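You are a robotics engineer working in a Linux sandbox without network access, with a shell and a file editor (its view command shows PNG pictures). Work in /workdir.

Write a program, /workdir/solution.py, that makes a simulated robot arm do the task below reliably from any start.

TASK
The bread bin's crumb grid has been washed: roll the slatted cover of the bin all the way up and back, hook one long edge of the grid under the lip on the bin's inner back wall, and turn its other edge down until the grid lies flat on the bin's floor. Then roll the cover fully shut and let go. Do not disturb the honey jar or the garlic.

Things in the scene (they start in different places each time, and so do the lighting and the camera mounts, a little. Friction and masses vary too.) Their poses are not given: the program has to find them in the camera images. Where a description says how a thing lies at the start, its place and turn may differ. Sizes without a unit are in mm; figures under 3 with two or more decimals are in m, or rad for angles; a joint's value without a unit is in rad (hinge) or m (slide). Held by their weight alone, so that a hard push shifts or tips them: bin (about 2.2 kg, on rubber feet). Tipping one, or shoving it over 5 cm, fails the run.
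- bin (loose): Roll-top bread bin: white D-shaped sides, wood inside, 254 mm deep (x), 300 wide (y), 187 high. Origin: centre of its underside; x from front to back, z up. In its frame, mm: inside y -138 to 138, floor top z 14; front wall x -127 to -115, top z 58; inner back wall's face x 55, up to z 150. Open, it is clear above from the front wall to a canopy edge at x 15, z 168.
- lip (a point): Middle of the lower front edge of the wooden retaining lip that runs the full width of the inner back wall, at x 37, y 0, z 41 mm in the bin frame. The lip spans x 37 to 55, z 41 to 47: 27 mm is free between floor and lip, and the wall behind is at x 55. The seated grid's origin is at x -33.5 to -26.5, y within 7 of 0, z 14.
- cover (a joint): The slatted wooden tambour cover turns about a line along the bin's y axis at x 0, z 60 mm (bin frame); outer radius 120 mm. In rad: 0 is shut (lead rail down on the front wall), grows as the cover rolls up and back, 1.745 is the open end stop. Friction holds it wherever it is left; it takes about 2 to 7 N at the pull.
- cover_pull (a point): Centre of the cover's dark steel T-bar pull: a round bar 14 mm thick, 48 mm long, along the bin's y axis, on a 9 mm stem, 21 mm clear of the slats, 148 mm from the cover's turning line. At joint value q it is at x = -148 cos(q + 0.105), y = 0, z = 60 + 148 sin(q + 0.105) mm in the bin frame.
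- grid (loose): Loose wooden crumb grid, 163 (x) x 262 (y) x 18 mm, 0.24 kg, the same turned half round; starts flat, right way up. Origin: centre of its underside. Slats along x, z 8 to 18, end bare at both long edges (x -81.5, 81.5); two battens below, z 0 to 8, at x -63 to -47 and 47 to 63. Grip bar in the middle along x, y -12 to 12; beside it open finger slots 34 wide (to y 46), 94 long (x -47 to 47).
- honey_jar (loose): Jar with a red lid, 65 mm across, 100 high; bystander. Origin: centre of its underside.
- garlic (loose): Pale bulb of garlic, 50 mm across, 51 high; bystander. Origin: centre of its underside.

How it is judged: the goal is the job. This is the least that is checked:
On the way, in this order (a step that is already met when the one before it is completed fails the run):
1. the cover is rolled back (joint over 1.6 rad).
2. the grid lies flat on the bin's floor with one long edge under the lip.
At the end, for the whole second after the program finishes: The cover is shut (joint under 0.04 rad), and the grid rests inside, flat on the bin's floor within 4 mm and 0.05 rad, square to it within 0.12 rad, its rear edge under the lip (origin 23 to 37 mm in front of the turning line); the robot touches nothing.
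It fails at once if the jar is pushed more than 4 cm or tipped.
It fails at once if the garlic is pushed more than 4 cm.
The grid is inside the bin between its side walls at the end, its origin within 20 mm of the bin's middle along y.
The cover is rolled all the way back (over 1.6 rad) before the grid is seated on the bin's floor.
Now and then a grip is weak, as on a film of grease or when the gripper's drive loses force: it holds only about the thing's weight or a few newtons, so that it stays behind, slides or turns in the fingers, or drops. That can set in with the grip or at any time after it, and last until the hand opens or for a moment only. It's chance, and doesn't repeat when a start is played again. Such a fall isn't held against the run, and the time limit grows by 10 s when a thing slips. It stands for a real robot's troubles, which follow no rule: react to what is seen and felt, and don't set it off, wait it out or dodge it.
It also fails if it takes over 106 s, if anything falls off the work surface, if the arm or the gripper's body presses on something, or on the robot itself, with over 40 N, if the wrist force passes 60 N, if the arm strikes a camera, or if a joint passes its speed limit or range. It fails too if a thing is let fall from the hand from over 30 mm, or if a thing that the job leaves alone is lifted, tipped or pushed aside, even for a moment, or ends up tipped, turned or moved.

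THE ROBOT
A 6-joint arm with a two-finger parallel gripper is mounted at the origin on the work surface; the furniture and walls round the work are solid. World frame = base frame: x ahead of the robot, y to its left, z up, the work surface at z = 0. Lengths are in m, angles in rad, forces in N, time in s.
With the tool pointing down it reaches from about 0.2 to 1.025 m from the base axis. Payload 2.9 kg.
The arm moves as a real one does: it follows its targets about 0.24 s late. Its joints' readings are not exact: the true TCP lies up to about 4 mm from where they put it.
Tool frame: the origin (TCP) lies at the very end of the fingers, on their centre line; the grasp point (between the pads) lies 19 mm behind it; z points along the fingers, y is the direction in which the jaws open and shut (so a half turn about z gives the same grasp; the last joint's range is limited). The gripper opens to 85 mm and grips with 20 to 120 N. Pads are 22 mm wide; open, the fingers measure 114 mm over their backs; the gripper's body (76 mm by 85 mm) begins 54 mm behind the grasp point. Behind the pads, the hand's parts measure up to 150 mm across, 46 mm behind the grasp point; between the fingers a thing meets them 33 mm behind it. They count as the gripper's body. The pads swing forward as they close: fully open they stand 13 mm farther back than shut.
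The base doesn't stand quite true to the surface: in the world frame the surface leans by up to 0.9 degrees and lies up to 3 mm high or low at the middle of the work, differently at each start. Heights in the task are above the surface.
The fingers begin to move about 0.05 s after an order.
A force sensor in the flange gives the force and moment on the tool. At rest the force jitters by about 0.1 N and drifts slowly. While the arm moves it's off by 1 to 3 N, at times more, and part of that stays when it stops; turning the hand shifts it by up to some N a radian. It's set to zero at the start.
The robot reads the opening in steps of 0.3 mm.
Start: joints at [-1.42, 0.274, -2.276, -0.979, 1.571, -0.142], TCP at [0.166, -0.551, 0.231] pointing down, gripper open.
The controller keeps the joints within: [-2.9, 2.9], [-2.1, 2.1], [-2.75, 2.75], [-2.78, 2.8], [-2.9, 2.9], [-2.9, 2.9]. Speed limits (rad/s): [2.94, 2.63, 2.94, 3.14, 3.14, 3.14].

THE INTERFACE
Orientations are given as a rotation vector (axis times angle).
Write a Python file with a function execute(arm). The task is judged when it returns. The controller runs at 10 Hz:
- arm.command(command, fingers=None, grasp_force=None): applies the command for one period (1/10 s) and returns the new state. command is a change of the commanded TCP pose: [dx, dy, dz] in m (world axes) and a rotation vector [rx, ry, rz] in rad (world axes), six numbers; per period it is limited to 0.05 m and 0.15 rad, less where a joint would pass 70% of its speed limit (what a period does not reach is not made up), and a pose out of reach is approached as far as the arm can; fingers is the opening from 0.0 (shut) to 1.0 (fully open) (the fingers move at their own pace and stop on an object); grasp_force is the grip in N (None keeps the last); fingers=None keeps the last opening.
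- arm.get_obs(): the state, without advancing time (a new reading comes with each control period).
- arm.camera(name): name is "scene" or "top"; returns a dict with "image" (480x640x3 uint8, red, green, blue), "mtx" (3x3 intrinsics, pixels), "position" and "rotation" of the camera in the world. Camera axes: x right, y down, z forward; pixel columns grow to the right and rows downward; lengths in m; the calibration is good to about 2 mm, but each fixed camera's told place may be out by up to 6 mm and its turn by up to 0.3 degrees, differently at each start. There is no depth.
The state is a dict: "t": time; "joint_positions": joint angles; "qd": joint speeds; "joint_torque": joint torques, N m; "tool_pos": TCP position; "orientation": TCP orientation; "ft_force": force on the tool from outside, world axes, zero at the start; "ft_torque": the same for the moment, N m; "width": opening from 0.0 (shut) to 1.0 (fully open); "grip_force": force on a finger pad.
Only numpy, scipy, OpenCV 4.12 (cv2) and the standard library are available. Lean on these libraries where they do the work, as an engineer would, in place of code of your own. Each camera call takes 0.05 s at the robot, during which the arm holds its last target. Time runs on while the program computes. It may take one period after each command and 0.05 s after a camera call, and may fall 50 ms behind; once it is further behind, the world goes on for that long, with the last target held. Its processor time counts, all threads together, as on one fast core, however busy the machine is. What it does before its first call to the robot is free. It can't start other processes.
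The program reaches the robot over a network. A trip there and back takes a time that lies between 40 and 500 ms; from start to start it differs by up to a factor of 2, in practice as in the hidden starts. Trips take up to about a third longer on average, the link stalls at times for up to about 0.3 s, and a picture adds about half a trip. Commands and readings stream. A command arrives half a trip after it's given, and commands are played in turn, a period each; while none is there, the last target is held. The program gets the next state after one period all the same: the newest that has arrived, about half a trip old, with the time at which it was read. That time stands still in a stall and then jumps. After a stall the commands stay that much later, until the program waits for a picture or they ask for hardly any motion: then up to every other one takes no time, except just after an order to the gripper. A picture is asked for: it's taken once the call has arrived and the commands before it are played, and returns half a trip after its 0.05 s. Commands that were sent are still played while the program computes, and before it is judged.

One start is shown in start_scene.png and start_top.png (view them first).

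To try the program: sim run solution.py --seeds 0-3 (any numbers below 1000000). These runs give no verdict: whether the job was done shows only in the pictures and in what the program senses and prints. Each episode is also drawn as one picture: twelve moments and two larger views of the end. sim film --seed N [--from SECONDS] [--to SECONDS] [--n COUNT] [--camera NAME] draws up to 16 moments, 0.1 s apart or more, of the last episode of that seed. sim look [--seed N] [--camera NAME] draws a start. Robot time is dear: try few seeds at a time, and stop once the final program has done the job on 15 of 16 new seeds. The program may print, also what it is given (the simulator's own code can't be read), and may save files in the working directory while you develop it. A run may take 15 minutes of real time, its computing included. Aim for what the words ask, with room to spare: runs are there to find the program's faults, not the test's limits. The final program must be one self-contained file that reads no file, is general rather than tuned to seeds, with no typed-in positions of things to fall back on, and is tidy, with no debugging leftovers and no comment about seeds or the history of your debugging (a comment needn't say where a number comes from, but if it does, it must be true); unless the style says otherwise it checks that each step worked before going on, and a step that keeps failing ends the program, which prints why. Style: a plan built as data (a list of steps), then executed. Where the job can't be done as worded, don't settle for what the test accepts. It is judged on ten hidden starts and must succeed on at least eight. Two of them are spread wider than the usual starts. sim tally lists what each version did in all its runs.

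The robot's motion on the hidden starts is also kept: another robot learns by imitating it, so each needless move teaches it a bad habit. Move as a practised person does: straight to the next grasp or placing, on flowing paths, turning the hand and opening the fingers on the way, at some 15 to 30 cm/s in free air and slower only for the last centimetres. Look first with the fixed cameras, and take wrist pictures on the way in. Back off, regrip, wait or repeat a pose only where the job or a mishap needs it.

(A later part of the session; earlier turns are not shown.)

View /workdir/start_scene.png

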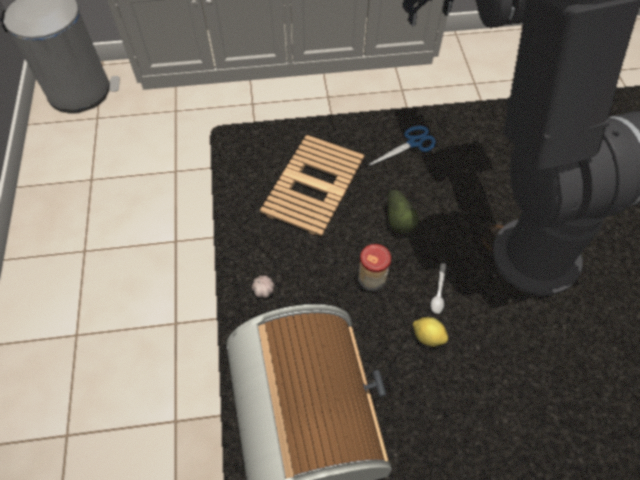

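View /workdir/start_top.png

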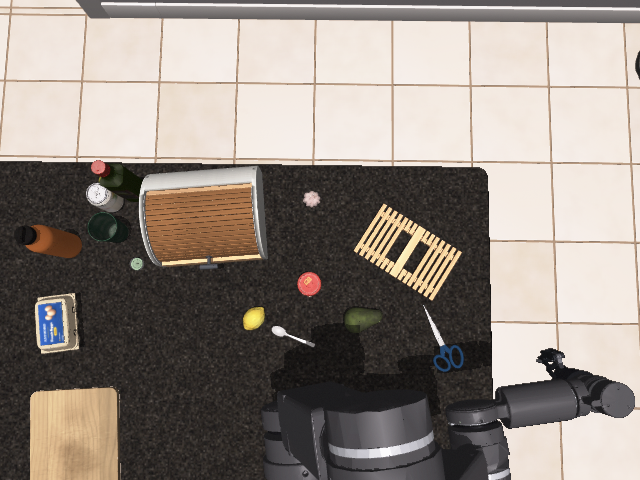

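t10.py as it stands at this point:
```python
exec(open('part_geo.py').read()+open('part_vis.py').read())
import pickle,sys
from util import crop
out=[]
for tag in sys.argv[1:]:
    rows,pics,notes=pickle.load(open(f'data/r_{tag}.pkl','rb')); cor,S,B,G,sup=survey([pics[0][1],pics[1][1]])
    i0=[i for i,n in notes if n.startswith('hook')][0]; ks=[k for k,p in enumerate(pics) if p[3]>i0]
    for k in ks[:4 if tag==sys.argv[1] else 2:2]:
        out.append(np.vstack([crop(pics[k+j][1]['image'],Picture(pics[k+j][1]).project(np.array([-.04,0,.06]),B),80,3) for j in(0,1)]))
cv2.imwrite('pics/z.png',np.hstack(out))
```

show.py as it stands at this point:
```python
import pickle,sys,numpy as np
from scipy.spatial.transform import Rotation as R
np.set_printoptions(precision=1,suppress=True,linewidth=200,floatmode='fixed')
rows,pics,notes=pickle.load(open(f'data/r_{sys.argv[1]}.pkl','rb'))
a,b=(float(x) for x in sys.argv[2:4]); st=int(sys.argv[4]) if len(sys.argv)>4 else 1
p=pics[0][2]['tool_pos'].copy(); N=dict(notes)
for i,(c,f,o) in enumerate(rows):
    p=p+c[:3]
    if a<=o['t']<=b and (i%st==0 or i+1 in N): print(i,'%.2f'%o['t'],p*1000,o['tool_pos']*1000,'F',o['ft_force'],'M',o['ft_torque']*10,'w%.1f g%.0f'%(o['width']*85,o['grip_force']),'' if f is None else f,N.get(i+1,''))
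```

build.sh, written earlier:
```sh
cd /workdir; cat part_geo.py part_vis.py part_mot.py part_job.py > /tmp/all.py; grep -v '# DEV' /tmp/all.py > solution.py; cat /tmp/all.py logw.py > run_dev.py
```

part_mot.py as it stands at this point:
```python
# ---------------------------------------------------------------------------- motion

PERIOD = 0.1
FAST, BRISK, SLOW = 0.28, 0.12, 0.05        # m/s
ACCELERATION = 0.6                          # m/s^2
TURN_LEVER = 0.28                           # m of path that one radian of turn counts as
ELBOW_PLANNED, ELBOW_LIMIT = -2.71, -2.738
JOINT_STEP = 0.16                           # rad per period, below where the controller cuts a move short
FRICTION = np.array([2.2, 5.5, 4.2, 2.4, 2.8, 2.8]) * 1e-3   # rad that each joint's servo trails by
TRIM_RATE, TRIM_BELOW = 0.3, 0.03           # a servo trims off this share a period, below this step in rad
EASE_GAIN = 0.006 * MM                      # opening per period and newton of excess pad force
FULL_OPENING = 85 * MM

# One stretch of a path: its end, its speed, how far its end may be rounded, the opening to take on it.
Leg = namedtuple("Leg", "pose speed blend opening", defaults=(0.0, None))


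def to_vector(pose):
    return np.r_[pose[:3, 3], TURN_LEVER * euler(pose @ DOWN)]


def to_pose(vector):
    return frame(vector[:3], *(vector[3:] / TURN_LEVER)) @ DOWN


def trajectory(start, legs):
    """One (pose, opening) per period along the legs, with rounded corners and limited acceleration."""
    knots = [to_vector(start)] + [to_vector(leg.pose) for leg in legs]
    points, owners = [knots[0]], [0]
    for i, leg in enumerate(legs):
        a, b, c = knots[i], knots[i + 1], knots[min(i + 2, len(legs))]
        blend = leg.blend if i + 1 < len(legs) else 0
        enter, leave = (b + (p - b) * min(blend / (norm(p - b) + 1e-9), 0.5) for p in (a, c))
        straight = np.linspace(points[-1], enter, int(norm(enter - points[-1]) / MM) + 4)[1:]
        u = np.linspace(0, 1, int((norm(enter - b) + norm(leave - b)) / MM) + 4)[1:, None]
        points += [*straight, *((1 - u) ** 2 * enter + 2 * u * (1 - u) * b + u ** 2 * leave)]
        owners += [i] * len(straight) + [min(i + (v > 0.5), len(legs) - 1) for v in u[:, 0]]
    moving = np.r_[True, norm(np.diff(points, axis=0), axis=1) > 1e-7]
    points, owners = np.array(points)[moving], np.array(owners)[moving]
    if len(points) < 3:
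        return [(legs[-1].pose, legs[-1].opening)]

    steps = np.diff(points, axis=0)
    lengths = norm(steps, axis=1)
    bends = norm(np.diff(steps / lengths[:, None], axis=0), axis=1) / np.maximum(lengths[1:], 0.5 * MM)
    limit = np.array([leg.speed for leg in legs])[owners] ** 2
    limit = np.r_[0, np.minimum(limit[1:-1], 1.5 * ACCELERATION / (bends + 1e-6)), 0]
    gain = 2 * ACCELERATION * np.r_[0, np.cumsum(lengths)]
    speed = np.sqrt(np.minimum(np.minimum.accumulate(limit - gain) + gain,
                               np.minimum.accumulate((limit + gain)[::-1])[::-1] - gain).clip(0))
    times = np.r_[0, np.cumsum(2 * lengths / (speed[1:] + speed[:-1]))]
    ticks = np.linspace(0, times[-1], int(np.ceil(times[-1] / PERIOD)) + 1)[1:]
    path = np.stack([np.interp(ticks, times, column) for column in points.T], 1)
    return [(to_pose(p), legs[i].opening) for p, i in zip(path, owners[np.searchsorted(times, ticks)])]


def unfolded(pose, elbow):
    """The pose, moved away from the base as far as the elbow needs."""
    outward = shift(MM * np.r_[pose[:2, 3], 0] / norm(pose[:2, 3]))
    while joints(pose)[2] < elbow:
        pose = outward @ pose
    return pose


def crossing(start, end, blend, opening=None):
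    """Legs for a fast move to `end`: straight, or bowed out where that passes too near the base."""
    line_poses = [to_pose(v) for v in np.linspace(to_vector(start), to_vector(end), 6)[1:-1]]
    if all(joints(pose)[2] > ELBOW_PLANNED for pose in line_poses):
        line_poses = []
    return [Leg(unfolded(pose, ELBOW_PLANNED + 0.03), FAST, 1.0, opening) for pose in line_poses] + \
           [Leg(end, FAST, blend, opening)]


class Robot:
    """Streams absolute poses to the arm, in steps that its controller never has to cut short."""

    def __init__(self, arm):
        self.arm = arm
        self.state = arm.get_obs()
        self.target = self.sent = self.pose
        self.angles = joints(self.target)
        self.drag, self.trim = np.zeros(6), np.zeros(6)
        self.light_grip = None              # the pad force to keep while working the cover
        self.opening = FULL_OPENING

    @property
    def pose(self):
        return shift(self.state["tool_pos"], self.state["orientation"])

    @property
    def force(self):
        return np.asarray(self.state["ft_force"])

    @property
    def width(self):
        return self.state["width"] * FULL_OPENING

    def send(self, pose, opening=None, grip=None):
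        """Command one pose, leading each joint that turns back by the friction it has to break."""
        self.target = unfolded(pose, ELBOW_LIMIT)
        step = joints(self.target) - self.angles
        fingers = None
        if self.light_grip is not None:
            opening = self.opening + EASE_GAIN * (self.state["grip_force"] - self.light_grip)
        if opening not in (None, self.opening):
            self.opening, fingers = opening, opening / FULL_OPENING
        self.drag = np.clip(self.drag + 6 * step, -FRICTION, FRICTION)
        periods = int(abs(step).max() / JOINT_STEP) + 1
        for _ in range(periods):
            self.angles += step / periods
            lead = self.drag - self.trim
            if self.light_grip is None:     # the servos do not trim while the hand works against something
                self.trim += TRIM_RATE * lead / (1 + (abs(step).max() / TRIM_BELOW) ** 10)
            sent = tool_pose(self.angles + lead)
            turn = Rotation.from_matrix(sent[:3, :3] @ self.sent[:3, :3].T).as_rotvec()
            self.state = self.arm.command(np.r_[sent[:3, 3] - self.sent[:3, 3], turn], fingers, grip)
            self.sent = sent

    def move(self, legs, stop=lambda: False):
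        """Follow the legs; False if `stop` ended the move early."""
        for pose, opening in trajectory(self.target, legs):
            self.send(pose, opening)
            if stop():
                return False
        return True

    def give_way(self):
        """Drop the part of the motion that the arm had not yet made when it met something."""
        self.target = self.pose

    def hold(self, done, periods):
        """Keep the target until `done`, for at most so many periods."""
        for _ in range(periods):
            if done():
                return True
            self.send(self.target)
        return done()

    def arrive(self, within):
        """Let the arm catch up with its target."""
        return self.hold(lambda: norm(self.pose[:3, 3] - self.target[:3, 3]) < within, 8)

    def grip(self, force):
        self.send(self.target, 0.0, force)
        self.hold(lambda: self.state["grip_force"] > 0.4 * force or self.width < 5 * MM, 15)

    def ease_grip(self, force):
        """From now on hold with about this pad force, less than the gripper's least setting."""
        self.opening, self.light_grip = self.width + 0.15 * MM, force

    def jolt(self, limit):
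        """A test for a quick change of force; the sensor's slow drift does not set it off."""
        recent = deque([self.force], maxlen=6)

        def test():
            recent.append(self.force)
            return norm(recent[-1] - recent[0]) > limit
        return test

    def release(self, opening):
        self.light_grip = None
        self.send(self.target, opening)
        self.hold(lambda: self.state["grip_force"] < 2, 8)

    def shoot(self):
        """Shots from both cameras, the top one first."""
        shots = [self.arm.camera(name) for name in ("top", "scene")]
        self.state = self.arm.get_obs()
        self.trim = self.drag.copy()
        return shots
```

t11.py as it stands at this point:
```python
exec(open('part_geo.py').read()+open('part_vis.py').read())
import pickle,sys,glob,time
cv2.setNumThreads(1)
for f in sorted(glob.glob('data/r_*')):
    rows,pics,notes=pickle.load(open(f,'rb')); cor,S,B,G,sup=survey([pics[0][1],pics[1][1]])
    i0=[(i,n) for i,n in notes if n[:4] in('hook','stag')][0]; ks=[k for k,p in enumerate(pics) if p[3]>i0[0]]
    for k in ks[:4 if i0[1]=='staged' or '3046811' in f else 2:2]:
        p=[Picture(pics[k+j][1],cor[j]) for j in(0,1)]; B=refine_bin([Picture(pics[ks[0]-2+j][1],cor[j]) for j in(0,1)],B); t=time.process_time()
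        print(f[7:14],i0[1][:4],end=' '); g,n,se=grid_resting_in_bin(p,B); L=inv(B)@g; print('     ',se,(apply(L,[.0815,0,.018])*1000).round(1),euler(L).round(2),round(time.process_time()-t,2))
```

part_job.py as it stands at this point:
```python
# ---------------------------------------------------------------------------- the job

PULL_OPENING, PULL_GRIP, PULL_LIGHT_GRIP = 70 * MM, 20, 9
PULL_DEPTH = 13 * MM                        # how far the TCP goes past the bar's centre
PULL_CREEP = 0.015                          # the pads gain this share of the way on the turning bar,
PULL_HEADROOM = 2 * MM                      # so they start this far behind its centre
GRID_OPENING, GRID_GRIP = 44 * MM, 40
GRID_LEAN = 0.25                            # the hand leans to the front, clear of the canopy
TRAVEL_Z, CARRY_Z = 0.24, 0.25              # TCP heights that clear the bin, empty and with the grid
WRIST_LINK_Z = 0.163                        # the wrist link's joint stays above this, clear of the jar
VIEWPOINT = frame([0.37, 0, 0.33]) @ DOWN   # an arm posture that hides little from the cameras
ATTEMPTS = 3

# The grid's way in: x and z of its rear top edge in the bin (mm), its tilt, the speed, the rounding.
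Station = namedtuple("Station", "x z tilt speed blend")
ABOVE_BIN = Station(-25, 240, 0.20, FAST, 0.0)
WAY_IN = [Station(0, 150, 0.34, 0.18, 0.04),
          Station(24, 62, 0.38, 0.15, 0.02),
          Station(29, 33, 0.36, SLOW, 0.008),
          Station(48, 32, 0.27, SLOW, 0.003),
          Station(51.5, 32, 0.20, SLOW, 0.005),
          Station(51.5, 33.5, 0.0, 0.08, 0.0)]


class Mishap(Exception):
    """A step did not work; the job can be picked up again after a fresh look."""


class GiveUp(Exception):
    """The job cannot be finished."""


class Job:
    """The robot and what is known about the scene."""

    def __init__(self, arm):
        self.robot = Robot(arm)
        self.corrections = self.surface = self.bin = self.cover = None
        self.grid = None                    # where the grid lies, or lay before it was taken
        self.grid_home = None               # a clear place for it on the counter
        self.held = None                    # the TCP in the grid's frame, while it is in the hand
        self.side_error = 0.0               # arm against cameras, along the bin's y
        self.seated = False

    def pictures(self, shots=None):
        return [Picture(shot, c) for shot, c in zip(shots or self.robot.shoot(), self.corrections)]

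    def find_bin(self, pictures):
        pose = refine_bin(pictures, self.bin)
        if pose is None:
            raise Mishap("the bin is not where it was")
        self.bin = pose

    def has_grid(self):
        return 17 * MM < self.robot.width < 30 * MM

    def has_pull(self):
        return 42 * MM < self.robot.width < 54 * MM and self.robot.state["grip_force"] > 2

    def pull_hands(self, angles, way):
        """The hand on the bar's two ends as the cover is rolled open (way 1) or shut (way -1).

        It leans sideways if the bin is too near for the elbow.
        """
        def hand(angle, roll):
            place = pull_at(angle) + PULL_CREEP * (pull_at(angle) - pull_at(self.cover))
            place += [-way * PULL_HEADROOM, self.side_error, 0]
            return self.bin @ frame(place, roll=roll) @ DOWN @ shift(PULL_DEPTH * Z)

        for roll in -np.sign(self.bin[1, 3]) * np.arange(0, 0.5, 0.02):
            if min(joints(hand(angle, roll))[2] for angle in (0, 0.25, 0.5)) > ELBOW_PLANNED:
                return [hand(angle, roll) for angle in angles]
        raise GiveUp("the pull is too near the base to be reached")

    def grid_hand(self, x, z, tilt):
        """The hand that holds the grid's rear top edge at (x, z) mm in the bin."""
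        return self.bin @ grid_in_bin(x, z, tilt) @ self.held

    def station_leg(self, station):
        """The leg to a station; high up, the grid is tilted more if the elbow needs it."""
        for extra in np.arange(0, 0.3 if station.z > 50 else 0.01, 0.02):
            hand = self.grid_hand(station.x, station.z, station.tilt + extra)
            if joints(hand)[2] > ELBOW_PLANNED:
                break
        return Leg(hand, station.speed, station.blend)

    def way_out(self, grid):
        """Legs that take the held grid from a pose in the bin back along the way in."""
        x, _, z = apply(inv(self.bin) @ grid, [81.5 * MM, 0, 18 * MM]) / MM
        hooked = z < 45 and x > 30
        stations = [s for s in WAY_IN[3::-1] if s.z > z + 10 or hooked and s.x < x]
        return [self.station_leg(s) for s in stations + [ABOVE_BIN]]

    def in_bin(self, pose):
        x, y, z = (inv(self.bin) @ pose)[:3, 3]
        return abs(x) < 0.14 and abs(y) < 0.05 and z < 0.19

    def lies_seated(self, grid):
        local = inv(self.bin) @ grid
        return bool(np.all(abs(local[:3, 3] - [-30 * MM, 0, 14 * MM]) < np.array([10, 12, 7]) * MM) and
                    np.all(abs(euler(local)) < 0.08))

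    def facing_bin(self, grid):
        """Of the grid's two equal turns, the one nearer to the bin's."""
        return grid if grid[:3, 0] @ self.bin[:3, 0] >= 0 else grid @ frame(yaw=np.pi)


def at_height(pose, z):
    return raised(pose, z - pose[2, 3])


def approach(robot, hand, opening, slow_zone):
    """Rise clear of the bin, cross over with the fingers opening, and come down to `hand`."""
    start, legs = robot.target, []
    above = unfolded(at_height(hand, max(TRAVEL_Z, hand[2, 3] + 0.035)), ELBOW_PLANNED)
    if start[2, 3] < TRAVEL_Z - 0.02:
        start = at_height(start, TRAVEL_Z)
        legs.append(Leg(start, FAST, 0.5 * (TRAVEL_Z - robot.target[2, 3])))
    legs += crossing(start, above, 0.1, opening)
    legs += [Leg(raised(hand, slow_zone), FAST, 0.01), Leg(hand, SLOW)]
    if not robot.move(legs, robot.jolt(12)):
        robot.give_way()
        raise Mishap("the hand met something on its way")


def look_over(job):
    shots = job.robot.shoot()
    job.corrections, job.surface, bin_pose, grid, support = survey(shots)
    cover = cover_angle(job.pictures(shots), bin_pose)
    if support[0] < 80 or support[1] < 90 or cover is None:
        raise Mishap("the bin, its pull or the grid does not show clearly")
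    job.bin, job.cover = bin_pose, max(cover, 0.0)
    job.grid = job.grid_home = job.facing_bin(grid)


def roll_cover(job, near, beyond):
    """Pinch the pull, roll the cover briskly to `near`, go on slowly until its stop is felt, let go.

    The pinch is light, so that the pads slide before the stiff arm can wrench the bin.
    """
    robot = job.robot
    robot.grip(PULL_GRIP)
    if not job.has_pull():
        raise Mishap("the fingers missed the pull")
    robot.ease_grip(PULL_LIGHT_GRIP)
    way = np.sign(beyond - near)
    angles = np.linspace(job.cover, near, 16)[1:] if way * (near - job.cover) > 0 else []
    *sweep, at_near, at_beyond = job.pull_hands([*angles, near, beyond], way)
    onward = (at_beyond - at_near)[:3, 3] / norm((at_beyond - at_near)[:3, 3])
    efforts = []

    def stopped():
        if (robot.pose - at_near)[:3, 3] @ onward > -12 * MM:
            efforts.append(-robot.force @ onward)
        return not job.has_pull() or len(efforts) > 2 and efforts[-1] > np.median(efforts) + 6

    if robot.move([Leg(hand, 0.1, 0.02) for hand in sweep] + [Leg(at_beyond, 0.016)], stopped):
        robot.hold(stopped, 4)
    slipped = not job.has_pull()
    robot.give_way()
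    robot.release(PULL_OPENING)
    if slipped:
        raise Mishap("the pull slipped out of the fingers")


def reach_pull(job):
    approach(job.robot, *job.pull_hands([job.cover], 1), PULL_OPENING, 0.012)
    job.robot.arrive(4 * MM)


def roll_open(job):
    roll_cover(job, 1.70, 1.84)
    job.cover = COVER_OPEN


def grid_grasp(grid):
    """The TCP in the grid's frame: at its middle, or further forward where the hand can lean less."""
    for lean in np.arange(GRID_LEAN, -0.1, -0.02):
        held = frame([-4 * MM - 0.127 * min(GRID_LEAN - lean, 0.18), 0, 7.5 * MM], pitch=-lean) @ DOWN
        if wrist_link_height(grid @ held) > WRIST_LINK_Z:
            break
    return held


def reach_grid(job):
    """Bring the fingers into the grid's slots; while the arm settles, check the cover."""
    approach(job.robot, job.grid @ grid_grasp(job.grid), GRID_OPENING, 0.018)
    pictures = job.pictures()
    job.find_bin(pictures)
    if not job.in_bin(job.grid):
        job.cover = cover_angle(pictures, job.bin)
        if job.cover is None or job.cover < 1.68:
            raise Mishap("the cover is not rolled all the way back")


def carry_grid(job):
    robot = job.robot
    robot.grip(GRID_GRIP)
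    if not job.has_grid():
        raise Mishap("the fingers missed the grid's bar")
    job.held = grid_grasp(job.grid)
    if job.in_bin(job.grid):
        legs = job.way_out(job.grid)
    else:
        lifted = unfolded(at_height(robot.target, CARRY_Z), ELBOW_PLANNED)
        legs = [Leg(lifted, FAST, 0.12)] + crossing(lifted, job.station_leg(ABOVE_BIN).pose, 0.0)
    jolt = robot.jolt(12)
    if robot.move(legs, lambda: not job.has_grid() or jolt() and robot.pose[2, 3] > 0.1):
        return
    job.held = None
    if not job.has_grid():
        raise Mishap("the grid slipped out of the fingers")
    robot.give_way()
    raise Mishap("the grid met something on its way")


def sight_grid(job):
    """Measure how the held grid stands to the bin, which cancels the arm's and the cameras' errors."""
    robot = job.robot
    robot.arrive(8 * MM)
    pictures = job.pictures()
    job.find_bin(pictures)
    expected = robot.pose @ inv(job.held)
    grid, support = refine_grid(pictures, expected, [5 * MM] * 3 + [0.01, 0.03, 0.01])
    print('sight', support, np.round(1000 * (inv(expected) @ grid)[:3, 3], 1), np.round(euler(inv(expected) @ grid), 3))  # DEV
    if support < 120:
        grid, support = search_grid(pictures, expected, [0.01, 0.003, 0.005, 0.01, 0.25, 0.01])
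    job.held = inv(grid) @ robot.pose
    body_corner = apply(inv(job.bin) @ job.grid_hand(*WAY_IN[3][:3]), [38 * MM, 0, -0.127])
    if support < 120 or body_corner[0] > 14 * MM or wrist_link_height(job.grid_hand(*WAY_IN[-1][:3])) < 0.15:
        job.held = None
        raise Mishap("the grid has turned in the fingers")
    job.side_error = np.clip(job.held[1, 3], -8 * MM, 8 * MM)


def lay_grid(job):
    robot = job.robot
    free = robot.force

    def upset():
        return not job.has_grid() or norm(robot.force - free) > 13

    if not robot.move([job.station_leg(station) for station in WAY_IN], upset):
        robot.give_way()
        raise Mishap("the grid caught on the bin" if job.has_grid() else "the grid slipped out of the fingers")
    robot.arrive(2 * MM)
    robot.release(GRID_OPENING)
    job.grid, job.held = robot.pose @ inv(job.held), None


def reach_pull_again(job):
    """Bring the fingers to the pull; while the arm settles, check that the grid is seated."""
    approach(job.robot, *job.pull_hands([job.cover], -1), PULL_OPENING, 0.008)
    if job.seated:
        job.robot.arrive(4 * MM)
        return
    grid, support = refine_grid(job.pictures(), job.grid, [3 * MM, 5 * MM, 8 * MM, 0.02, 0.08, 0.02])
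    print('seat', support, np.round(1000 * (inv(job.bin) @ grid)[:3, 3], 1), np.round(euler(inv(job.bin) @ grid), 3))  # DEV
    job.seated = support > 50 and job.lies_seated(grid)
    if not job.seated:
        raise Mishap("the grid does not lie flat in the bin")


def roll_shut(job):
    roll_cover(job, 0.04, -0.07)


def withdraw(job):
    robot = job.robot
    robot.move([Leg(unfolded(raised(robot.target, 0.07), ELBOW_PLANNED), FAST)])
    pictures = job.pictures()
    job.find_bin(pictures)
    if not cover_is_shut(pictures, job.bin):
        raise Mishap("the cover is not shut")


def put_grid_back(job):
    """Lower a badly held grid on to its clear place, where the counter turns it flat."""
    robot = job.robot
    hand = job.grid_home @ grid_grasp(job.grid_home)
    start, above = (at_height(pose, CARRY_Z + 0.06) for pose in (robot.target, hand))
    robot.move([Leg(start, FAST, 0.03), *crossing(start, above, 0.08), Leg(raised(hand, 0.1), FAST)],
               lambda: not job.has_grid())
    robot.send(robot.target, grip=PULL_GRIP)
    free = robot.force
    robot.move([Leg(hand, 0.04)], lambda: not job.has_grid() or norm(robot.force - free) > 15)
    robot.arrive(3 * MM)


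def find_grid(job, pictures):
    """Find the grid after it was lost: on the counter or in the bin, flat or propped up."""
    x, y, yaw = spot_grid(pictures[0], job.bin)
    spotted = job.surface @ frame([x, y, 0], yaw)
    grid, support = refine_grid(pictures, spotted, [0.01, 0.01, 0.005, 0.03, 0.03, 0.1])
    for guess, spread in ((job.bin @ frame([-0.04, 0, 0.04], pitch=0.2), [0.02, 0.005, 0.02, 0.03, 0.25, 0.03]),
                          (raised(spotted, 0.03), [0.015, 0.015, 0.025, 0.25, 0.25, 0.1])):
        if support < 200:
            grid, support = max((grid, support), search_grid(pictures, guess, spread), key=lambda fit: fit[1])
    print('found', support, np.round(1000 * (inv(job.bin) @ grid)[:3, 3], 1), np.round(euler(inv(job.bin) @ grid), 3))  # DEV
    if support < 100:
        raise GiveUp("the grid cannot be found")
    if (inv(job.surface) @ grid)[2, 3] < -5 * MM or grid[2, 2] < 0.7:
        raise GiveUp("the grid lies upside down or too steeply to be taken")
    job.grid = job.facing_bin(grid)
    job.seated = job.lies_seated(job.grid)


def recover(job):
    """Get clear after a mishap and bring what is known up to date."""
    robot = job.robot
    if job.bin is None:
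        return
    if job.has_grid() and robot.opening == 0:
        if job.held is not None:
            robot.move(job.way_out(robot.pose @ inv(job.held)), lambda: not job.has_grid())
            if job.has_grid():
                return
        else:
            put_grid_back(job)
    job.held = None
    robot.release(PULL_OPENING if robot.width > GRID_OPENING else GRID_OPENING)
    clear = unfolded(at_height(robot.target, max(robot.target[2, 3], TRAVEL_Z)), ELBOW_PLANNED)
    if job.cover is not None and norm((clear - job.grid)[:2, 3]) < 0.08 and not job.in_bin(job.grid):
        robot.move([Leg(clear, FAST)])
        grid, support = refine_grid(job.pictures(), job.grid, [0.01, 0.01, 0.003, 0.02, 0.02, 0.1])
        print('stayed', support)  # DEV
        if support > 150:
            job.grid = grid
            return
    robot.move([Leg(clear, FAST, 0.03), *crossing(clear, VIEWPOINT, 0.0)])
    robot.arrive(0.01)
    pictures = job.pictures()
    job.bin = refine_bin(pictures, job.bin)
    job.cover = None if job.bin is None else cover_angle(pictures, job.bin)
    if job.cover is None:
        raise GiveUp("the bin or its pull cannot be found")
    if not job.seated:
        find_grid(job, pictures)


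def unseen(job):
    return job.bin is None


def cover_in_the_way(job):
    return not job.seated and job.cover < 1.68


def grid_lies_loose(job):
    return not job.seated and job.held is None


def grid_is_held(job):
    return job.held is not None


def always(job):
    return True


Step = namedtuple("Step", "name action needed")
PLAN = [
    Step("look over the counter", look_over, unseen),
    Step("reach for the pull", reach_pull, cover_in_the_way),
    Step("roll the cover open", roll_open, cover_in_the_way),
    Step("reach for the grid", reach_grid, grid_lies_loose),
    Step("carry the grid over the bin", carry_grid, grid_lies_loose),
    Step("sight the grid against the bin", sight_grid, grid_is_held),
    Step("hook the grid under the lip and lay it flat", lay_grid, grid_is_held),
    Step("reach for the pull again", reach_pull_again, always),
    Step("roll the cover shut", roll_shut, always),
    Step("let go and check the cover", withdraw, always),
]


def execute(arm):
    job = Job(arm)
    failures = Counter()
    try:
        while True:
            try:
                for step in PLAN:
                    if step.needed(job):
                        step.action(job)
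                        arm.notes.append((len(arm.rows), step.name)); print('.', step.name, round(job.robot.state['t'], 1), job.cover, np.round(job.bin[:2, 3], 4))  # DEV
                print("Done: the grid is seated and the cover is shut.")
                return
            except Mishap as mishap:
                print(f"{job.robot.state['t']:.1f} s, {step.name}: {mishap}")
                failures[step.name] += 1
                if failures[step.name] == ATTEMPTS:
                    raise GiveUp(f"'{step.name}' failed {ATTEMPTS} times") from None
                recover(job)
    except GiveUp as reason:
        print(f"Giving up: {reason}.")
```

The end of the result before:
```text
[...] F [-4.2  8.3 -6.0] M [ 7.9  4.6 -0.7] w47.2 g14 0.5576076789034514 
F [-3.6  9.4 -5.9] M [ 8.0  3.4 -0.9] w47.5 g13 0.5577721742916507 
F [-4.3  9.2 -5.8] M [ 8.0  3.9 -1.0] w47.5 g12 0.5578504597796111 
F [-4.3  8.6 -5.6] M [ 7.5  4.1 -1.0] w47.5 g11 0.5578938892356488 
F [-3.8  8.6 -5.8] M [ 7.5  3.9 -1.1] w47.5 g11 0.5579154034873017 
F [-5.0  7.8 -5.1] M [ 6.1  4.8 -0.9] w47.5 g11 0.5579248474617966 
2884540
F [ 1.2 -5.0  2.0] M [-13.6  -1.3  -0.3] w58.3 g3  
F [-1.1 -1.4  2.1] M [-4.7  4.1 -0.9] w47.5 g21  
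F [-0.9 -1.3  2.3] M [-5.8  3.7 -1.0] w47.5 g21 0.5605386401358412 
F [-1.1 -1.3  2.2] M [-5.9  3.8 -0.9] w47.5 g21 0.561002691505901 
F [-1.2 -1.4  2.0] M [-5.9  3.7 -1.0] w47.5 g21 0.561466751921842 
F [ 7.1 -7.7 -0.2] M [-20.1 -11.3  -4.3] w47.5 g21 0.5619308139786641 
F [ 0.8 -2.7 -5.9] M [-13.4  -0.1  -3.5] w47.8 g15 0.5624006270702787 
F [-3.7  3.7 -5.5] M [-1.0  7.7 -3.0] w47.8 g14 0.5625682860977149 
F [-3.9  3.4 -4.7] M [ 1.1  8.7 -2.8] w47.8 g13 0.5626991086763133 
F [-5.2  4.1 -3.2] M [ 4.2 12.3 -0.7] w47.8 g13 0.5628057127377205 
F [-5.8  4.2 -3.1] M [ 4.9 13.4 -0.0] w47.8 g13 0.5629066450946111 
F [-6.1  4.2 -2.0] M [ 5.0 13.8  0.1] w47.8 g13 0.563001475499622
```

```bash
cd /workdir; sed -i "s/    i0=\[(i,n) for i,n in notes if n\[:4\] in('hook','stag')\]\[0\]; ks/    i0=[(i,n) for i,n in notes if n[:4] in('hook','stag')]\n    if not i0: continue\n    i0=i0[0]; ks/" t11.py; python3 t11.py
python3 - <<'E'
s=open('part_mot.py').read()
old=s[s.index("    def grip(self, force):"):s.index("    def ease_grip")]
new='''    def grip(self, force):
        """Close the fingers until they hold with about this force, or have come to rest."""
        self.send(self.target, 0.0, force)
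        for _ in range(15):
            before = self.state
            self.send(self.target)
            resting = self.state["t"] > before["t"] and abs(self.state["width"] - before["width"]) < 0.005
            if self.state["grip_force"] > 0.85 * force or resting and before["grip_force"] > 2 or self.width < 5 * MM:
                return

'''
open('part_mot.py','w').write(s.replace(old,new).replace("FAST, BRISK, SLOW = 0.28, 0.12, 0.05        # m/s","FAST, SLOW = 0.28, 0.05                     # m/s"))
E
sh build.sh; cat /tmp/all.py stage.py logw.py > run_exp.py; sim run run_exp.py --seeds 7
```

```text
2884540 hook ways [87, 62, 53, 31, 50, 41, 42, 35, 33]
      True [53.4 -1.7 30.5] [ 0. -0.  0.] 0.36
2981466 hook ways [87, 57, 44, 33, 44, 32, 35, 31, 26]
      True [50.8 -0.1 33.4] [-0.   -0.01  0.  ] 0.41
3042865 hook ways [127, 67, 68, 50, 51, 42, 47, 32, 40]
      True [50.5  1.2 31.7] [0. 0. 0.] 0.38
3046811 hook ways [59, 54, 38, 42, 45, 38, 36, 30, 26]
      True [50.9 -1.5 32. ] [-0. -0.  0.] 0.41
3046811 hook ways [167, 111, 91, 78, 77, 53, 71, 51, 49]
      True [51.2 -0.1 33.9] [-0. -0.  0.] 0.55
3103745 hook ways [89, 59, 64, 43, 43, 40, 33, 41, 45]
      True [49.3 -0.9 30.7] [ 0.01 -0.01 -0.  ] 0.38
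3214757 stag ways [57, 48, 49, 110, 124, 129, 94, 82, 81]
      False [13.4 -0.  30. ] [ 0.    0.34 -0.  ] 0.37
3214757 stag ways [73, 55, 88, 148, 205, 191, 145, 179, 128]
      False [23.1  0.1 26.4] [0.   0.35 0.  ] 0.34
3223771 hook ways [98, 62, 45, 37, 42, 28, 31, 25, 26]
      True [51.6  0.5 33.8] [-0. -0.  0.] 0.38
3363095 hook ways [100, 56, 50, 55, 51, 46, 38, 39, 34]
      True [50.6  1.  34.6] [ 0. -0.  0.] 0.37
3392015 hook ways [92, 57, 75, 44, 45, 29, 33, 38, 30]
      True [49.2 -1.7 30.2] [ 0. -0.  0.] 0.47
seed 7: ran (26.93 s, 0.25 s of it while the program computed)
  peaks (forces smoothed over 0.04 s; joint_speed as a share of its limit): {'wrist_N': 28.98, 'joint_speed': 0.42}
  printed:
    sight 205 [ 0.5  1.  -1.6] [0.004 0.008 0.005]
    TAG 3132800
seed 7 drawn, picture: /workdir/pics/film_44_7.png
1 run
```

```bash
cd /workdir; python3 t11.py | grep -A1 3132800; python3 t10.py 3132800 3214757
```

View /workdir/pics/film_44_7.png

```text
3132800 stag ways [85, 73, 141, 81, 93, 77, 86, 81, 57]
      False [42.  -0.1 56. ] [0.   0.07 0.  ] 0.56
3132800 stag ways [104, 94, 190, 106, 133, 105, 111, 105, 70]
      False [41.9  0.1 56. ] [0.   0.07 0.  ] 0.49
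Traceback (most recent call last):
  File "/workdir/t10.py", line 7, in <module>
    i0=[i for i,n in notes if n.startswith('hook')][0]; ks=[k for k,p in enumerate(pics) if p[3]>i0]
       ~~~~~~~~~~~~~~~~~~~~~~~~~~~~~~~~~~~~~~~~~~~~^^^
IndexError: list index out of range
```

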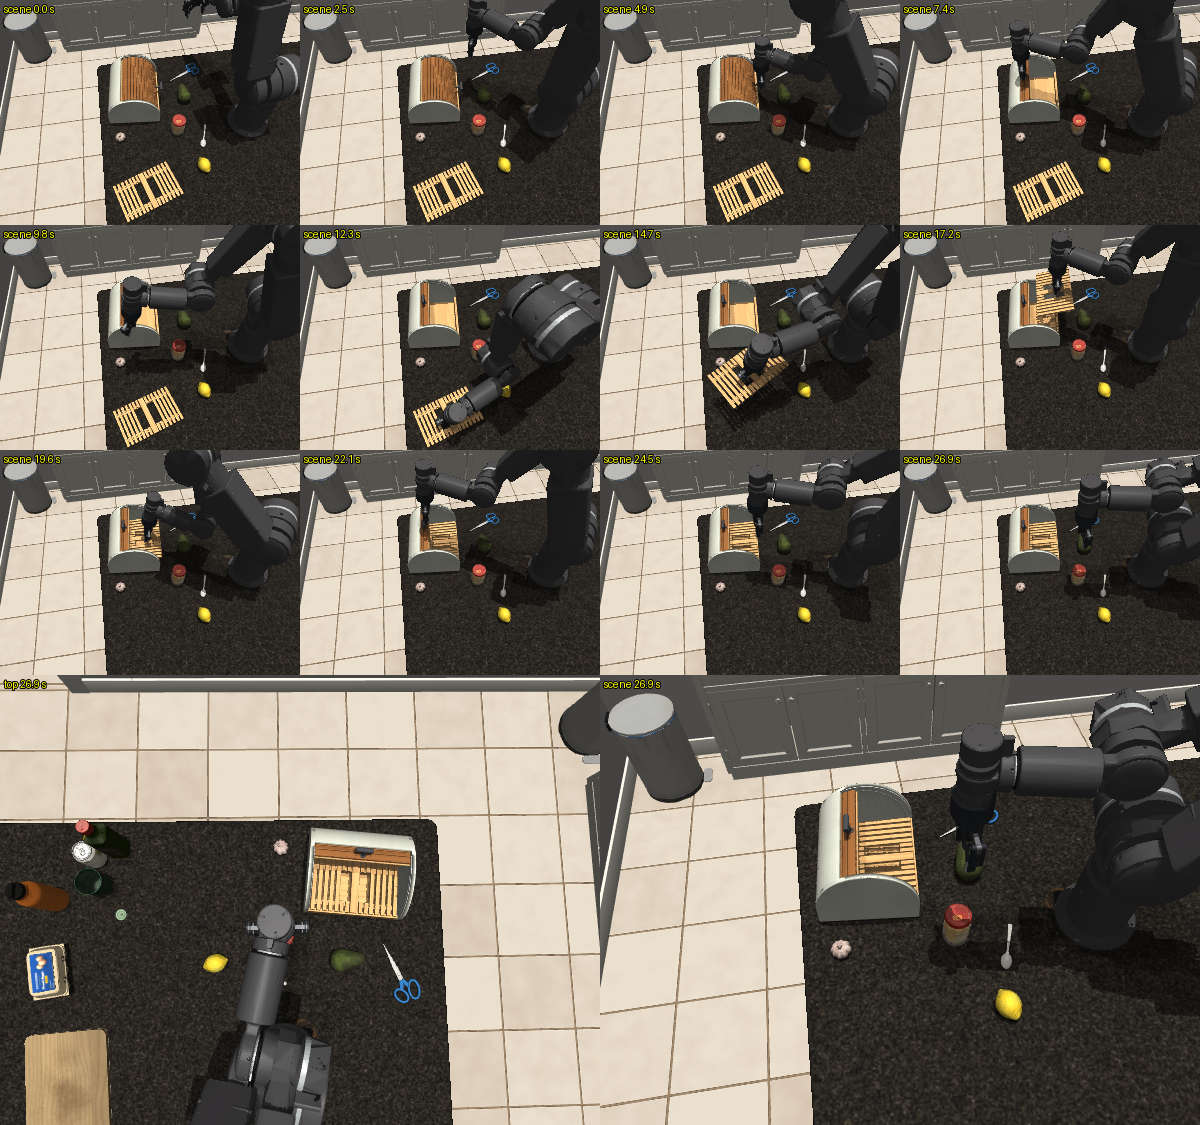

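```bash
cd /workdir; python3 - <<'E'
s=open('part_job.py').read()
a=s.index("    def lies_seated"); b=s.index("    def facing_bin"); s=s[:a]+s[b:]
a=s.index("def reach_pull_again"); b=s.index("def roll_shut")
s=s[:a]+'''def reach_pull_again(job):
    """Bring the fingers to the pull; while they close on it, check that the grid is seated."""
    robot = job.robot
    approach(robot, *job.pull_hands([job.cover], -1), PULL_OPENING, 0.008)
    if job.seated:
        robot.arrive(4 * MM)
        return
    pictures = job.pictures()
    robot.send(robot.target, 0.0, PULL_GRIP)
    job.grid, _, job.seated = grid_resting_in_bin(pictures, job.bin)
    if not job.seated:
        raise Mishap("the grid does not lie flat in the bin")


'''+s[b:]
a=s.index("def find_grid"); b=s.index("def recover")
s=s[:a]+'''def find_grid(job, pictures):
    """Find the grid after it was lost: the likely places first, until one of them fits well."""
    x, y, yaw = spot_grid(pictures[0], job.bin)
    spotted = job.surface @ frame([x, y, 0], yaw)
    on_bin = job.bin @ frame([-0.04, 0, 0.08], pitch=0.1)
    looks = [lambda: (*refine_grid(pictures, spotted, [0.01, 0.01, 0.005, 0.03, 0.03, 0.1]), False),
             lambda: grid_resting_in_bin(pictures, job.bin),
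             lambda: (*search_grid(pictures, raised(spotted, 0.03), [0.015, 0.015, 0.025, 0.25, 0.25, 0.1]), False),
             lambda: (*search_grid(pictures, on_bin, [0.03, 0.015, 0.04, 0.15, 0.3, 0.05]), False)]
    support = 0
    for look in looks:
        fit = look()
        print('found', fit[1:], np.round(1000 * (inv(job.bin) @ fit[0])[:3, 3], 1), np.round(euler(inv(job.bin) @ fit[0]), 3))  # DEV
        if fit[1] > 1.2 * support:
            grid, support, job.seated = fit
        if support > 160:
            break
    if support < 100:
        raise GiveUp("the grid cannot be found")
    if (inv(job.surface) @ grid)[2, 3] < -5 * MM or grid[2, 2] < 0.7:
        raise GiveUp("the grid lies upside down or too steeply to be taken")
    job.grid = job.facing_bin(grid)


'''+s[b:]
s=s.replace("    job.grid, job.held = robot.pose @ inv(job.held), None\n","    job.held = None\n")
open('part_job.py','w').write(s)
E
cat > fault.py <<'E'

_FAULT=%s
_orig_execute=execute
def execute(arm):
    step,n,kind=_FAULT
    st={'on':False,'k':0,'done':False}
    for i,s in enumerate(PLAN):
        if s.name.startswith(step):
            def act(job,f=s.action):
                st['on']=True
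                try: f(job)
                finally: st['on']=False
            PLAN[i]=Step(s.name,act,s.needed)
    cmd=arm.command
    def command(c,fingers=None,grasp_force=None):
        if st['on'] and not st['done']:
            st['k']+=1
            if kind=='drop':
                if st['k']==n: fingers=.36; print('INJECT',arm.get_obs()['t'],arm.get_obs()['tool_pos'])
                if st['k']==n+3: fingers=0.; st['done']=True
            if kind=='pull':
                if st['k']>=n and fingers is not None and fingers<.7: fingers=.6
                if st['k']>=n and fingers is not None and fingers>.7: st['done']=True
        return cmd(c,fingers,grasp_force)
    arm.command=command
    _orig_execute(arm)
E
cat > inj.sh <<'E'
cd /workdir; sh build.sh; python3 -c "
import sys
open('run_exp.py','w').write(open('/tmp/all.py').read()+open('fault.py').read()%'''$1'''+open('logw.py').read())"; sim run run_exp.py --seeds $2
E
sh build.sh; sim run run_dev.py --seeds 7-8
```

```text
seed 7: ran (38.74 s, 0.54 s of it while the program computed)
  peaks (forces smoothed over 0.04 s; joint_speed as a share of its limit): {'wrist_N': 28.89, 'joint_speed': 0.45}
  printed:
    . look over the counter 0.4 0.19159853490569162 [ 0.5477 -0.2257]
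    . reach for the pull 3.9 0.19159853490569162 [ 0.5477 -0.2257]
    . roll the cover open 8.1 1.745 [ 0.5477 -0.2257]
    . reach for the grid 12.6 1.7428068716292437 [ 0.5496 -0.2278]
    . carry the grid over the bin 16.4 1.7428068716292437 [ 0.5496 -0.2278]
    sight 202 [ 0.2  1.5 -1.3] [0.005 0.009 0.006]
    . sight the grid against the bin 17.2 1.7428068716292437 [ 0.5496 -0.2279]
    . hook the grid under the lip and lay it flat 21.4 1.7428068716292437 [ 0.5496 -0.2279]
    ways [125, 91, 75, 63, 77, 56, 59, 51, 45]
    . reach for the pull again 23.9 1.7428068716292437 [ 0.5496 -0.2279]
    25.2 s, roll the cover shut: the pull slipped out of the fingers
    . reach for the pull again 30.2 1.6694140858576396 [ 0.5494 -0.2279]
    31.3 s, roll the cover shut: the pull slipped out of the fingers
    . reach for the pull again 36.2 1.6066601463471262 [ 0.5495 -0.228 ]
    37.3 s, roll the cover shut: the pull slipped out of the fingers
    Giving up: 'roll the cover shut' failed 3 times.
    TAG 3132800
seed 8: ran (31.87 s, 0.76 s of it while the program computed)
  peaks (forces smoothed over 0.04 s; joint_speed as a share of its limit): {'wrist_N': 35.67, 'joint_speed': 0.43}
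  printed:
    . look over the counter 0.4 0.18615123012201268 [0.4891 0.2658]
    . reach for the pull 5.5 0.18615123012201268 [0.4891 0.2658]
    . roll the cover open 9.0 1.745 [0.4891 0.2658]
    . reach for the grid 13.3 1.7362674546186347 [0.4917 0.263 ]
    . carry the grid over the bin 17.0 1.7362674546186347 [0.4917 0.263 ]
    sight 202 [ 0.1 -1.6 -3.3] [ 0.003 -0.013 -0.005]
    . sight the grid against the bin 17.7 1.7362674546186347 [0.4917 0.263 ]
    . hook the grid under the lip and lay it flat 22.0 1.7362674546186347 [0.4917 0.263 ]
    ways [72, 50, 42, 46, 39, 29, 34, 31, 29]
    . reach for the pull again 24.7 1.7362674546186347 [0.4917 0.263 ]
    . roll the cover shut 29.2 1.7362674546186347 [0.4917 0.263 ]
    shut 0.263564 -0.0021505454910086346
    . let go and check the cover 30.4 1.7362674546186347 [0.4908 0.263 ]
    Done: the grid is seated and the cover is shut.
    TAG 3046811
seed 7 drawn, picture: /workdir/pics/film_46_7.png
seed 8 drawn, picture: /workdir/pics/film_46_8.png
2 run
```

```bash
cd /workdir; python3 show.py 3132800 23.3 25.6; python3 show.py 3132800 30 31.6;  python3 show.py 3132800 4 8.2
```

```text
215 23.32 [ 589.7 -234.7  188.0] [ 586.2 -236.2  219.0] F [-3.2  1.7 -0.8] M [0.3 0.6 0.5] w70.1 g0  
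216 23.43 [ 589.8 -235.0  185.7] [ 585.5 -234.4  203.1] F [-3.2  1.8 -0.5] M [0.3 0.8 0.5] w70.1 g0  
217 23.95 [ 590.0 -235.7  186.8] [ 591.0 -236.0  188.0] F [-3.3  1.6 -0.2] M [0.3 0.8 0.4] w70.1 g0 0.0 reach for the pull again
218 24.28 [ 590.0 -235.7  186.8] [ 591.3 -235.6  187.8] F [-5.9 15.0 19.5] M [29.2  4.7  1.0] w47.2 g22  
219 24.38 [ 590.0 -235.7  186.8] [ 591.2 -235.6  187.8] F [-5.6 14.9 20.0] M [29.2  4.1  1.0] w47.2 g22  
220 24.48 [ 587.4 -238.7  194.3] [ 591.2 -235.6  187.8] F [-5.7 15.0 19.8] M [29.3  4.2  1.1] w47.2 g22 0.5585790003330586 
221 24.58 [ 579.1 -237.8  196.0] [ 591.2 -235.6  187.8] F [-5.7 15.0 19.8] M [29.3  4.2  1.2] w47.2 g22 0.5595150983097994 
222 24.68 [ 569.4 -236.8  197.5] [ 591.1 -235.5  187.8] F [ 0.4 11.7 20.6] M [23.7 -6.9  0.8] w47.2 g22 0.5604511983060856 
223 24.78 [ 559.6 -235.7  198.3] [ 589.2 -235.1  188.5] F [ 5.8 -0.7 10.5] M [  0.5 -16.5   1.6] w47.2 g22 0.5613906277757552 
224 24.88 [ 549.8 -234.7  198.5] [ 582.8 -234.5  189.9] F [3.5 0.6 2.8] M [ -1.5 -11.4   0.2] w47.8 g5 0.5622783867291863 
225 24.98 [ 540.0 -233.6  198.0] [ 573.4 -233.5  190.8] F [-1.4 -0.1 -0.4] M [-3.1 -2.4  0.6] w47.8 g1 0.5620068395824311 
226 25.08 [ 576.4 -235.3  193.2] [ 563.3 -233.0  192.5] F [ 1.3  5.5 -1.9] M [ 7.0 -7.4 -0.1] w47.8 g2 0.823529411764706 
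227 25.18 [ 576.4 -235.3  193.2] [ 553.3 -233.3  195.1] F [-4.5  1.8  0.1] M [0.3 1.4 0.4] w52.4 g0  
228 25.28 [ 575.5 -234.8  192.5] [ 551.7 -234.0  196.7] F [-4.8  1.9 -0.2] M [0.6 1.8 0.5] w66.8 g0  
229 25.38 [ 576.1 -235.1  201.6] [ 563.0 -237.4  199.4] F [-2.9  1.4  0.1] M [0.3 0.9 0.5] w70.1 g0  
230 25.48 [ 575.2 -234.6  207.6] [ 573.0 -239.1  198.8] F [-2.4  1.3  0.6] M [0.1 0.3 0.4] w70.1 g0  
231 25.58 [ 574.7 -234.3  220.3] [ 574.4 -237.2  196.1] F [-3.7  1.7  1.3] M [0.5 0.9 0.5] w70.1 g0  
271 30.01 [ 578.8 -234.5  188.1] [ 579.0 -234.9  199.4] F [-2.9  1.9  0.4] M [0.2 0.6 0.5] w70.1 g0  
272 30.11 [ 579.0 -234.6  188.5] [ 579.5 -235.2  194.5] F [-3.7  2.0 -0.1] M [0.4 0.8 0.5] w70.1 g0  
273 30.21 [ 579.1 -234.6  188.7] [ 578.9 -234.8  190.9] F [-3.5  1.8  0.2] M [0.4 0.9 0.5] w70.1 g0  reach for the pull again
274 30.31 [ 579.1 -234.6  188.9] [ 578.9 -234.8  189.9] F [-3.9  1.8  0.2] M [0.4 0.9 0.5] w70.1 g0 0.0 
275 30.41 [ 579.2 -234.6  189.0] [ 579.2 -235.0  190.0] F [-3.6  1.8  0.1] M [0.4 0.9 0.5] w65.5 g0  
276 30.51 [ 579.2 -234.6  189.1] [ 579.3 -235.1  190.1] F [-3.6  1.8  0.4] M [0.5 0.9 0.6] w50.8 g0  
277 30.61 [ 579.2 -234.7  189.2] [ 580.0 -234.4  190.4] F [-4.1  6.1  4.3] M [8.2 1.6 0.2] w47.2 g22  
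278 30.71 [ 577.6 -235.1  196.4] [ 580.0 -234.4  190.4] F [-3.9  6.7  4.6] M [9.3 1.5 0.1] w47.2 g22 0.5585940537736015 
279 30.81 [ 569.3 -234.3  197.5] [ 580.0 -234.4  190.3] F [-3.9  6.7  4.6] M [9.2 1.5 0.2] w47.2 g22 0.5595468020834662 
280 30.91 [ 559.5 -233.3  198.2] [ 579.9 -234.4  190.3] F [3.3 2.7 9.8] M [  2.5 -11.4  -0.1] w47.2 g23 0.5604995733656621 
281 31.01 [ 549.7 -232.3  198.3] [ 578.2 -234.3  190.6] F [ 6.1  5.1 15.0] M [  8.1 -16.6  -0.4] w47.2 g23 0.5614857948867031 
282 31.11 [ 539.9 -231.3  197.8] [ 571.5 -233.5  191.0] F [ 2.8 -0.3  1.1] M [-2.7 -9.1  0.3] w47.8 g3 0.5625056879130551 
283 31.21 [ 530.2 -230.3  196.6] [ 562.0 -232.5  191.3] F [-2.3  1.2 -0.2] M [-0.8 -1.2  0.4] w47.8 g1 0.5620661247007305 
284 31.31 [ 566.0 -231.8  193.6] [ 552.1 -231.7  192.6] F [-3.7  2.3  0.3] M [0.4 0.8 0.5] w47.8 g0 0.823529411764706 
285 31.41 [ 566.0 -231.8  193.6] [ 542.8 -231.3  194.7] F [-4.2  1.7  0.8] M [0.2 1.3 0.5] w52.4 g0  
286 31.51 [ 566.0 -232.7  202.3] [ 541.4 -231.3  196.0] F [-4.5  2.2 -0.2] M [0.7 1.5 0.5] w66.8 g0  
33 4.02 [ 404.2 -211.0   85.8] [ 404.1 -209.7   87.7] F [-3.1  2.0 -0.1] M [0.4 0.8 0.6] w70.1 g0 0.0 
34 4.12 [ 404.2 -211.0   85.9] [ 404.1 -209.7   87.0] F [-3.5  1.7 -0.0] M [0.3 0.8 0.4] w65.5 g0  
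35 4.22 [ 404.2 -211.0   86.1] [ 404.2 -209.9   87.0] F [-11.7 -18.4   2.8] M [-35.6  15.1  -2.1] w50.8 g10  
36 4.32 [ 404.2 -211.0   86.1] [ 404.3 -209.7   86.9] F [-7.4  3.6  3.8] M [ 3.5  7.3 -1.7] w47.2 g25  
37 4.42 [ 408.9 -214.0   93.6] [ 404.3 -209.6   86.8] F [-6.0  1.9  3.4] M [-0.4  5.2 -1.9] w47.2 g25 0.5587979160479959 
38 4.52 [ 411.6 -214.4  101.5] [ 404.2 -209.6   86.6] F [-4.1  2.0  3.0] M [-0.4  1.6 -1.8] w47.2 g25 0.5599505197906514 
39 4.62 [ 415.3 -214.8  110.7] [ 404.3 -209.9   86.6] F [-10.9  10.9   5.6] M [16.1 13.8 -0.2] w47.2 g25 0.561098103447804 
40 4.72 [ 419.5 -215.4  119.6] [ 404.4 -210.0   87.2] F [-6.4  8.8 -3.9] M [10.2  6.4  1.1] w47.8 g5 0.562260814574468 
41 4.82 [ 424.3 -215.9  128.2] [ 406.7 -211.8   93.1] F [-6.3  8.3 -3.9] M [10.4  5.2  1.4] w47.8 g3 0.5620032161689175 
42 4.92 [ 429.6 -216.5  136.4] [ 410.3 -214.2  102.0] F [-5.6  6.8 -4.3] M [9.5 4.3 1.3] w47.8 g3 0.5615768961269384 
43 5.02 [ 435.5 -217.2  144.3] [ 414.6 -215.6  111.3] F [-5.6  8.2 -3.4] M [10.7  5.0  1.6] w47.8 g3 0.5611379398669585 
44 5.12 [ 441.8 -217.9  151.8] [ 419.3 -216.4  120.0] F [-6.0  8.9 -3.2] M [11.5  5.6  1.7] w47.8 g3 0.5607136198535756 
45 5.22 [ 448.6 -218.7  158.9] [ 424.6 -217.1  128.3] F [-6.5  8.3 -3.0] M [12.1  6.5  1.8] w47.8 g3 0.5602998213572732 
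46 5.32 [ 455.8 -219.5  165.5] [ 430.2 -217.8  136.2] F [-7.2  9.5 -2.8] M [14.4  7.2  1.9] w47.8 g4 0.559903868856065 
47 5.42 [ 463.5 -220.4  171.6] [ 436.4 -218.6  143.7] F [-6.9 10.2 -1.8] M [14.8  8.1  1.8] w47.8 g5 0.5595515084729397 
48 5.52 [ 471.5 -221.3  177.1] [ 443.1 -219.4  150.9] F [-7.9 10.7 -0.4] M [15.2  9.1  1.7] w47.8 g5 0.5592348305561885 
49 5.62 [ 479.8 -222.2  182.2] [ 450.2 -220.2  157.6] F [-8.0 11.3 -0.3] M [17.8  9.3  1.7] w47.8 g6 0.5589542938084209 
50 5.72 [ 488.4 -223.2  186.6] [ 457.7 -221.1  163.8] F [-7.9  9.9 -0.2] M [15.8  9.4  1.4] w47.5 g6 0.5587133408449074 
51 5.82 [ 497.3 -224.1  190.5] [ 465.6 -222.1  169.5] F [-9.0 12.7  1.8] M [21.1  9.9  1.9] w47.5 g7 0.5584974686420061 
52 5.92 [ 505.4 -224.5  188.7] [ 473.9 -223.0  174.7] F [-8.3 12.1  1.4] M [19.0  9.3  1.5] w47.5 g7 0.5583213030409209 
53 6.02 [ 514.6 -225.4  190.4] [ 482.5 -224.0  179.4] F [-8.3 12.5  3.9] M [20.7 10.1  1.6] w47.5 g7 0.5581575737819874 
54 6.12 [ 524.1 -226.5  192.4] [ 491.5 -225.0  183.0] F [-10.4  14.2   9.8] M [26.3 13.6  2.3] w47.5 g8 0.5580240418537497 
55 6.22 [ 533.7 -227.6  193.7] [ 500.6 -226.0  186.5] F [-6.8 13.9  0.9] M [21.8  7.0  1.1] w47.5 g8 0.5579420823320668 
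56 6.32 [ 543.3 -228.6  194.4] [ 509.6 -227.2  190.1] F [-4.0  7.7 -7.2] M [10.0  2.2  0.7] w47.5 g8 0.5578447362355371 
57 6.42 [ 553.0 -229.7  194.5] [ 519.3 -228.3  192.7] F [-6.4 13.7  4.1] M [22.7  6.8  1.0] w47.5 g9 0.5577701284397095 
58 6.52 [ 562.7 -230.8  193.9] [ 529.2 -229.4  194.4] F [-6.6 15.9  7.3] M [27.0  6.9  1.1] w47.5 g9 0.5577776754437922 
59 6.62 [ 572.3 -231.8  192.7] [ 539.0 -230.4  195.5] F [-5.7 16.6  9.7] M [29.4  6.4  1.1] w47.5 g10 0.5578120445538015 
60 6.72 [ 580.6 -232.7  191.1] [ 548.8 -231.4  195.9] F [-5.4 16.0  7.7] M [27.6  4.5  0.8] w47.5 g10 0.5578616896645909 
61 6.82 [ 583.7 -233.0  190.3] [ 558.6 -232.4  195.7] F [-4.0 16.6  8.6] M [28.9  3.1  0.7] w47.5 g10 0.5579089689329189 
62 6.92 [ 585.2 -233.2  189.9] [ 568.1 -233.4  194.9] F [-3.7 17.2  8.5] M [30.2  2.2  0.5] w47.5 g10 0.5579652415139632 
63 7.02 [ 586.7 -233.4  189.5] [ 576.0 -234.2  193.7] F [-2.7 18.2  8.9] M [31.2  0.4  0.4] w47.5 g10 0.5580298374550229 
64 7.12 [ 588.2 -233.5  189.1] [ 581.0 -234.6  192.7] F [-2.4 17.4  9.7] M [30.6 -0.1  0.2] w47.5 g10 0.558100355607088 
65 7.22 [ 589.7 -233.7  188.7] [ 583.9 -234.9  192.1] F [-2.3 17.1 10.1] M [29.1 -0.4  0.4] w47.5 g10 0.5581757369709287 
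66 7.32 [ 591.2 -233.8  188.2] [ 585.8 -235.1  191.7] F [-2.4 16.9  9.3] M [28.5 -0.0  0.3] w47.5 g10 0.5582527379945719 
67 7.42 [ 592.7 -234.0  187.8] [ 587.5 -235.3  191.3] F [-2.6 17.1  9.2] M [29.2 -0.5  0.2] w47.5 g10 0.5583243539077316 
68 7.52 [ 594.2 -234.2  187.3] [ 589.1 -235.4  190.8] F [-2.3 17.5  9.5] M [29.7 -0.7  0.2] w47.5 g10 0.5583984541538806 
69 7.62 [ 595.7 -234.3  186.9] [ 590.7 -235.6  190.4] F [-2.0 17.7  9.5] M [30.2 -1.0  0.1] w47.5 g10 0.5584755988098165 
70 7.72 [ 597.1 -234.5  186.4] [ 592.2 -235.7  190.0] F [-2.0 17.5  8.9] M [29.7 -0.8  0.1] w47.5 g10 0.5585555565586783 
71 7.82 [ 598.6 -234.6  185.9] [ 593.7 -235.9  189.5] F [-1.5 18.0  9.2] M [30.0 -1.6  0.2] w47.5 g10 0.5586327162823178 
72 7.92 [ 600.1 -234.8  185.5] [ 595.1 -236.0  189.1] F [-9.8 18.7 14.2] M [33.7 12.6  1.8] w47.5 g11 0.558714010883597 
73 8.02 [ 594.0 -238.6  194.7] [ 596.3 -236.2  188.5] F [-16.0  19.3  20.0] M [35.9 23.1  3.1] w47.5 g11 0.823529411764706 
74 8.12 [ 594.4 -237.8  193.0] [ 597.6 -236.7  188.1] F [-3.6  2.1  0.2] M [0.6 0.8 0.5] w52.1 g0  roll the cover open
```

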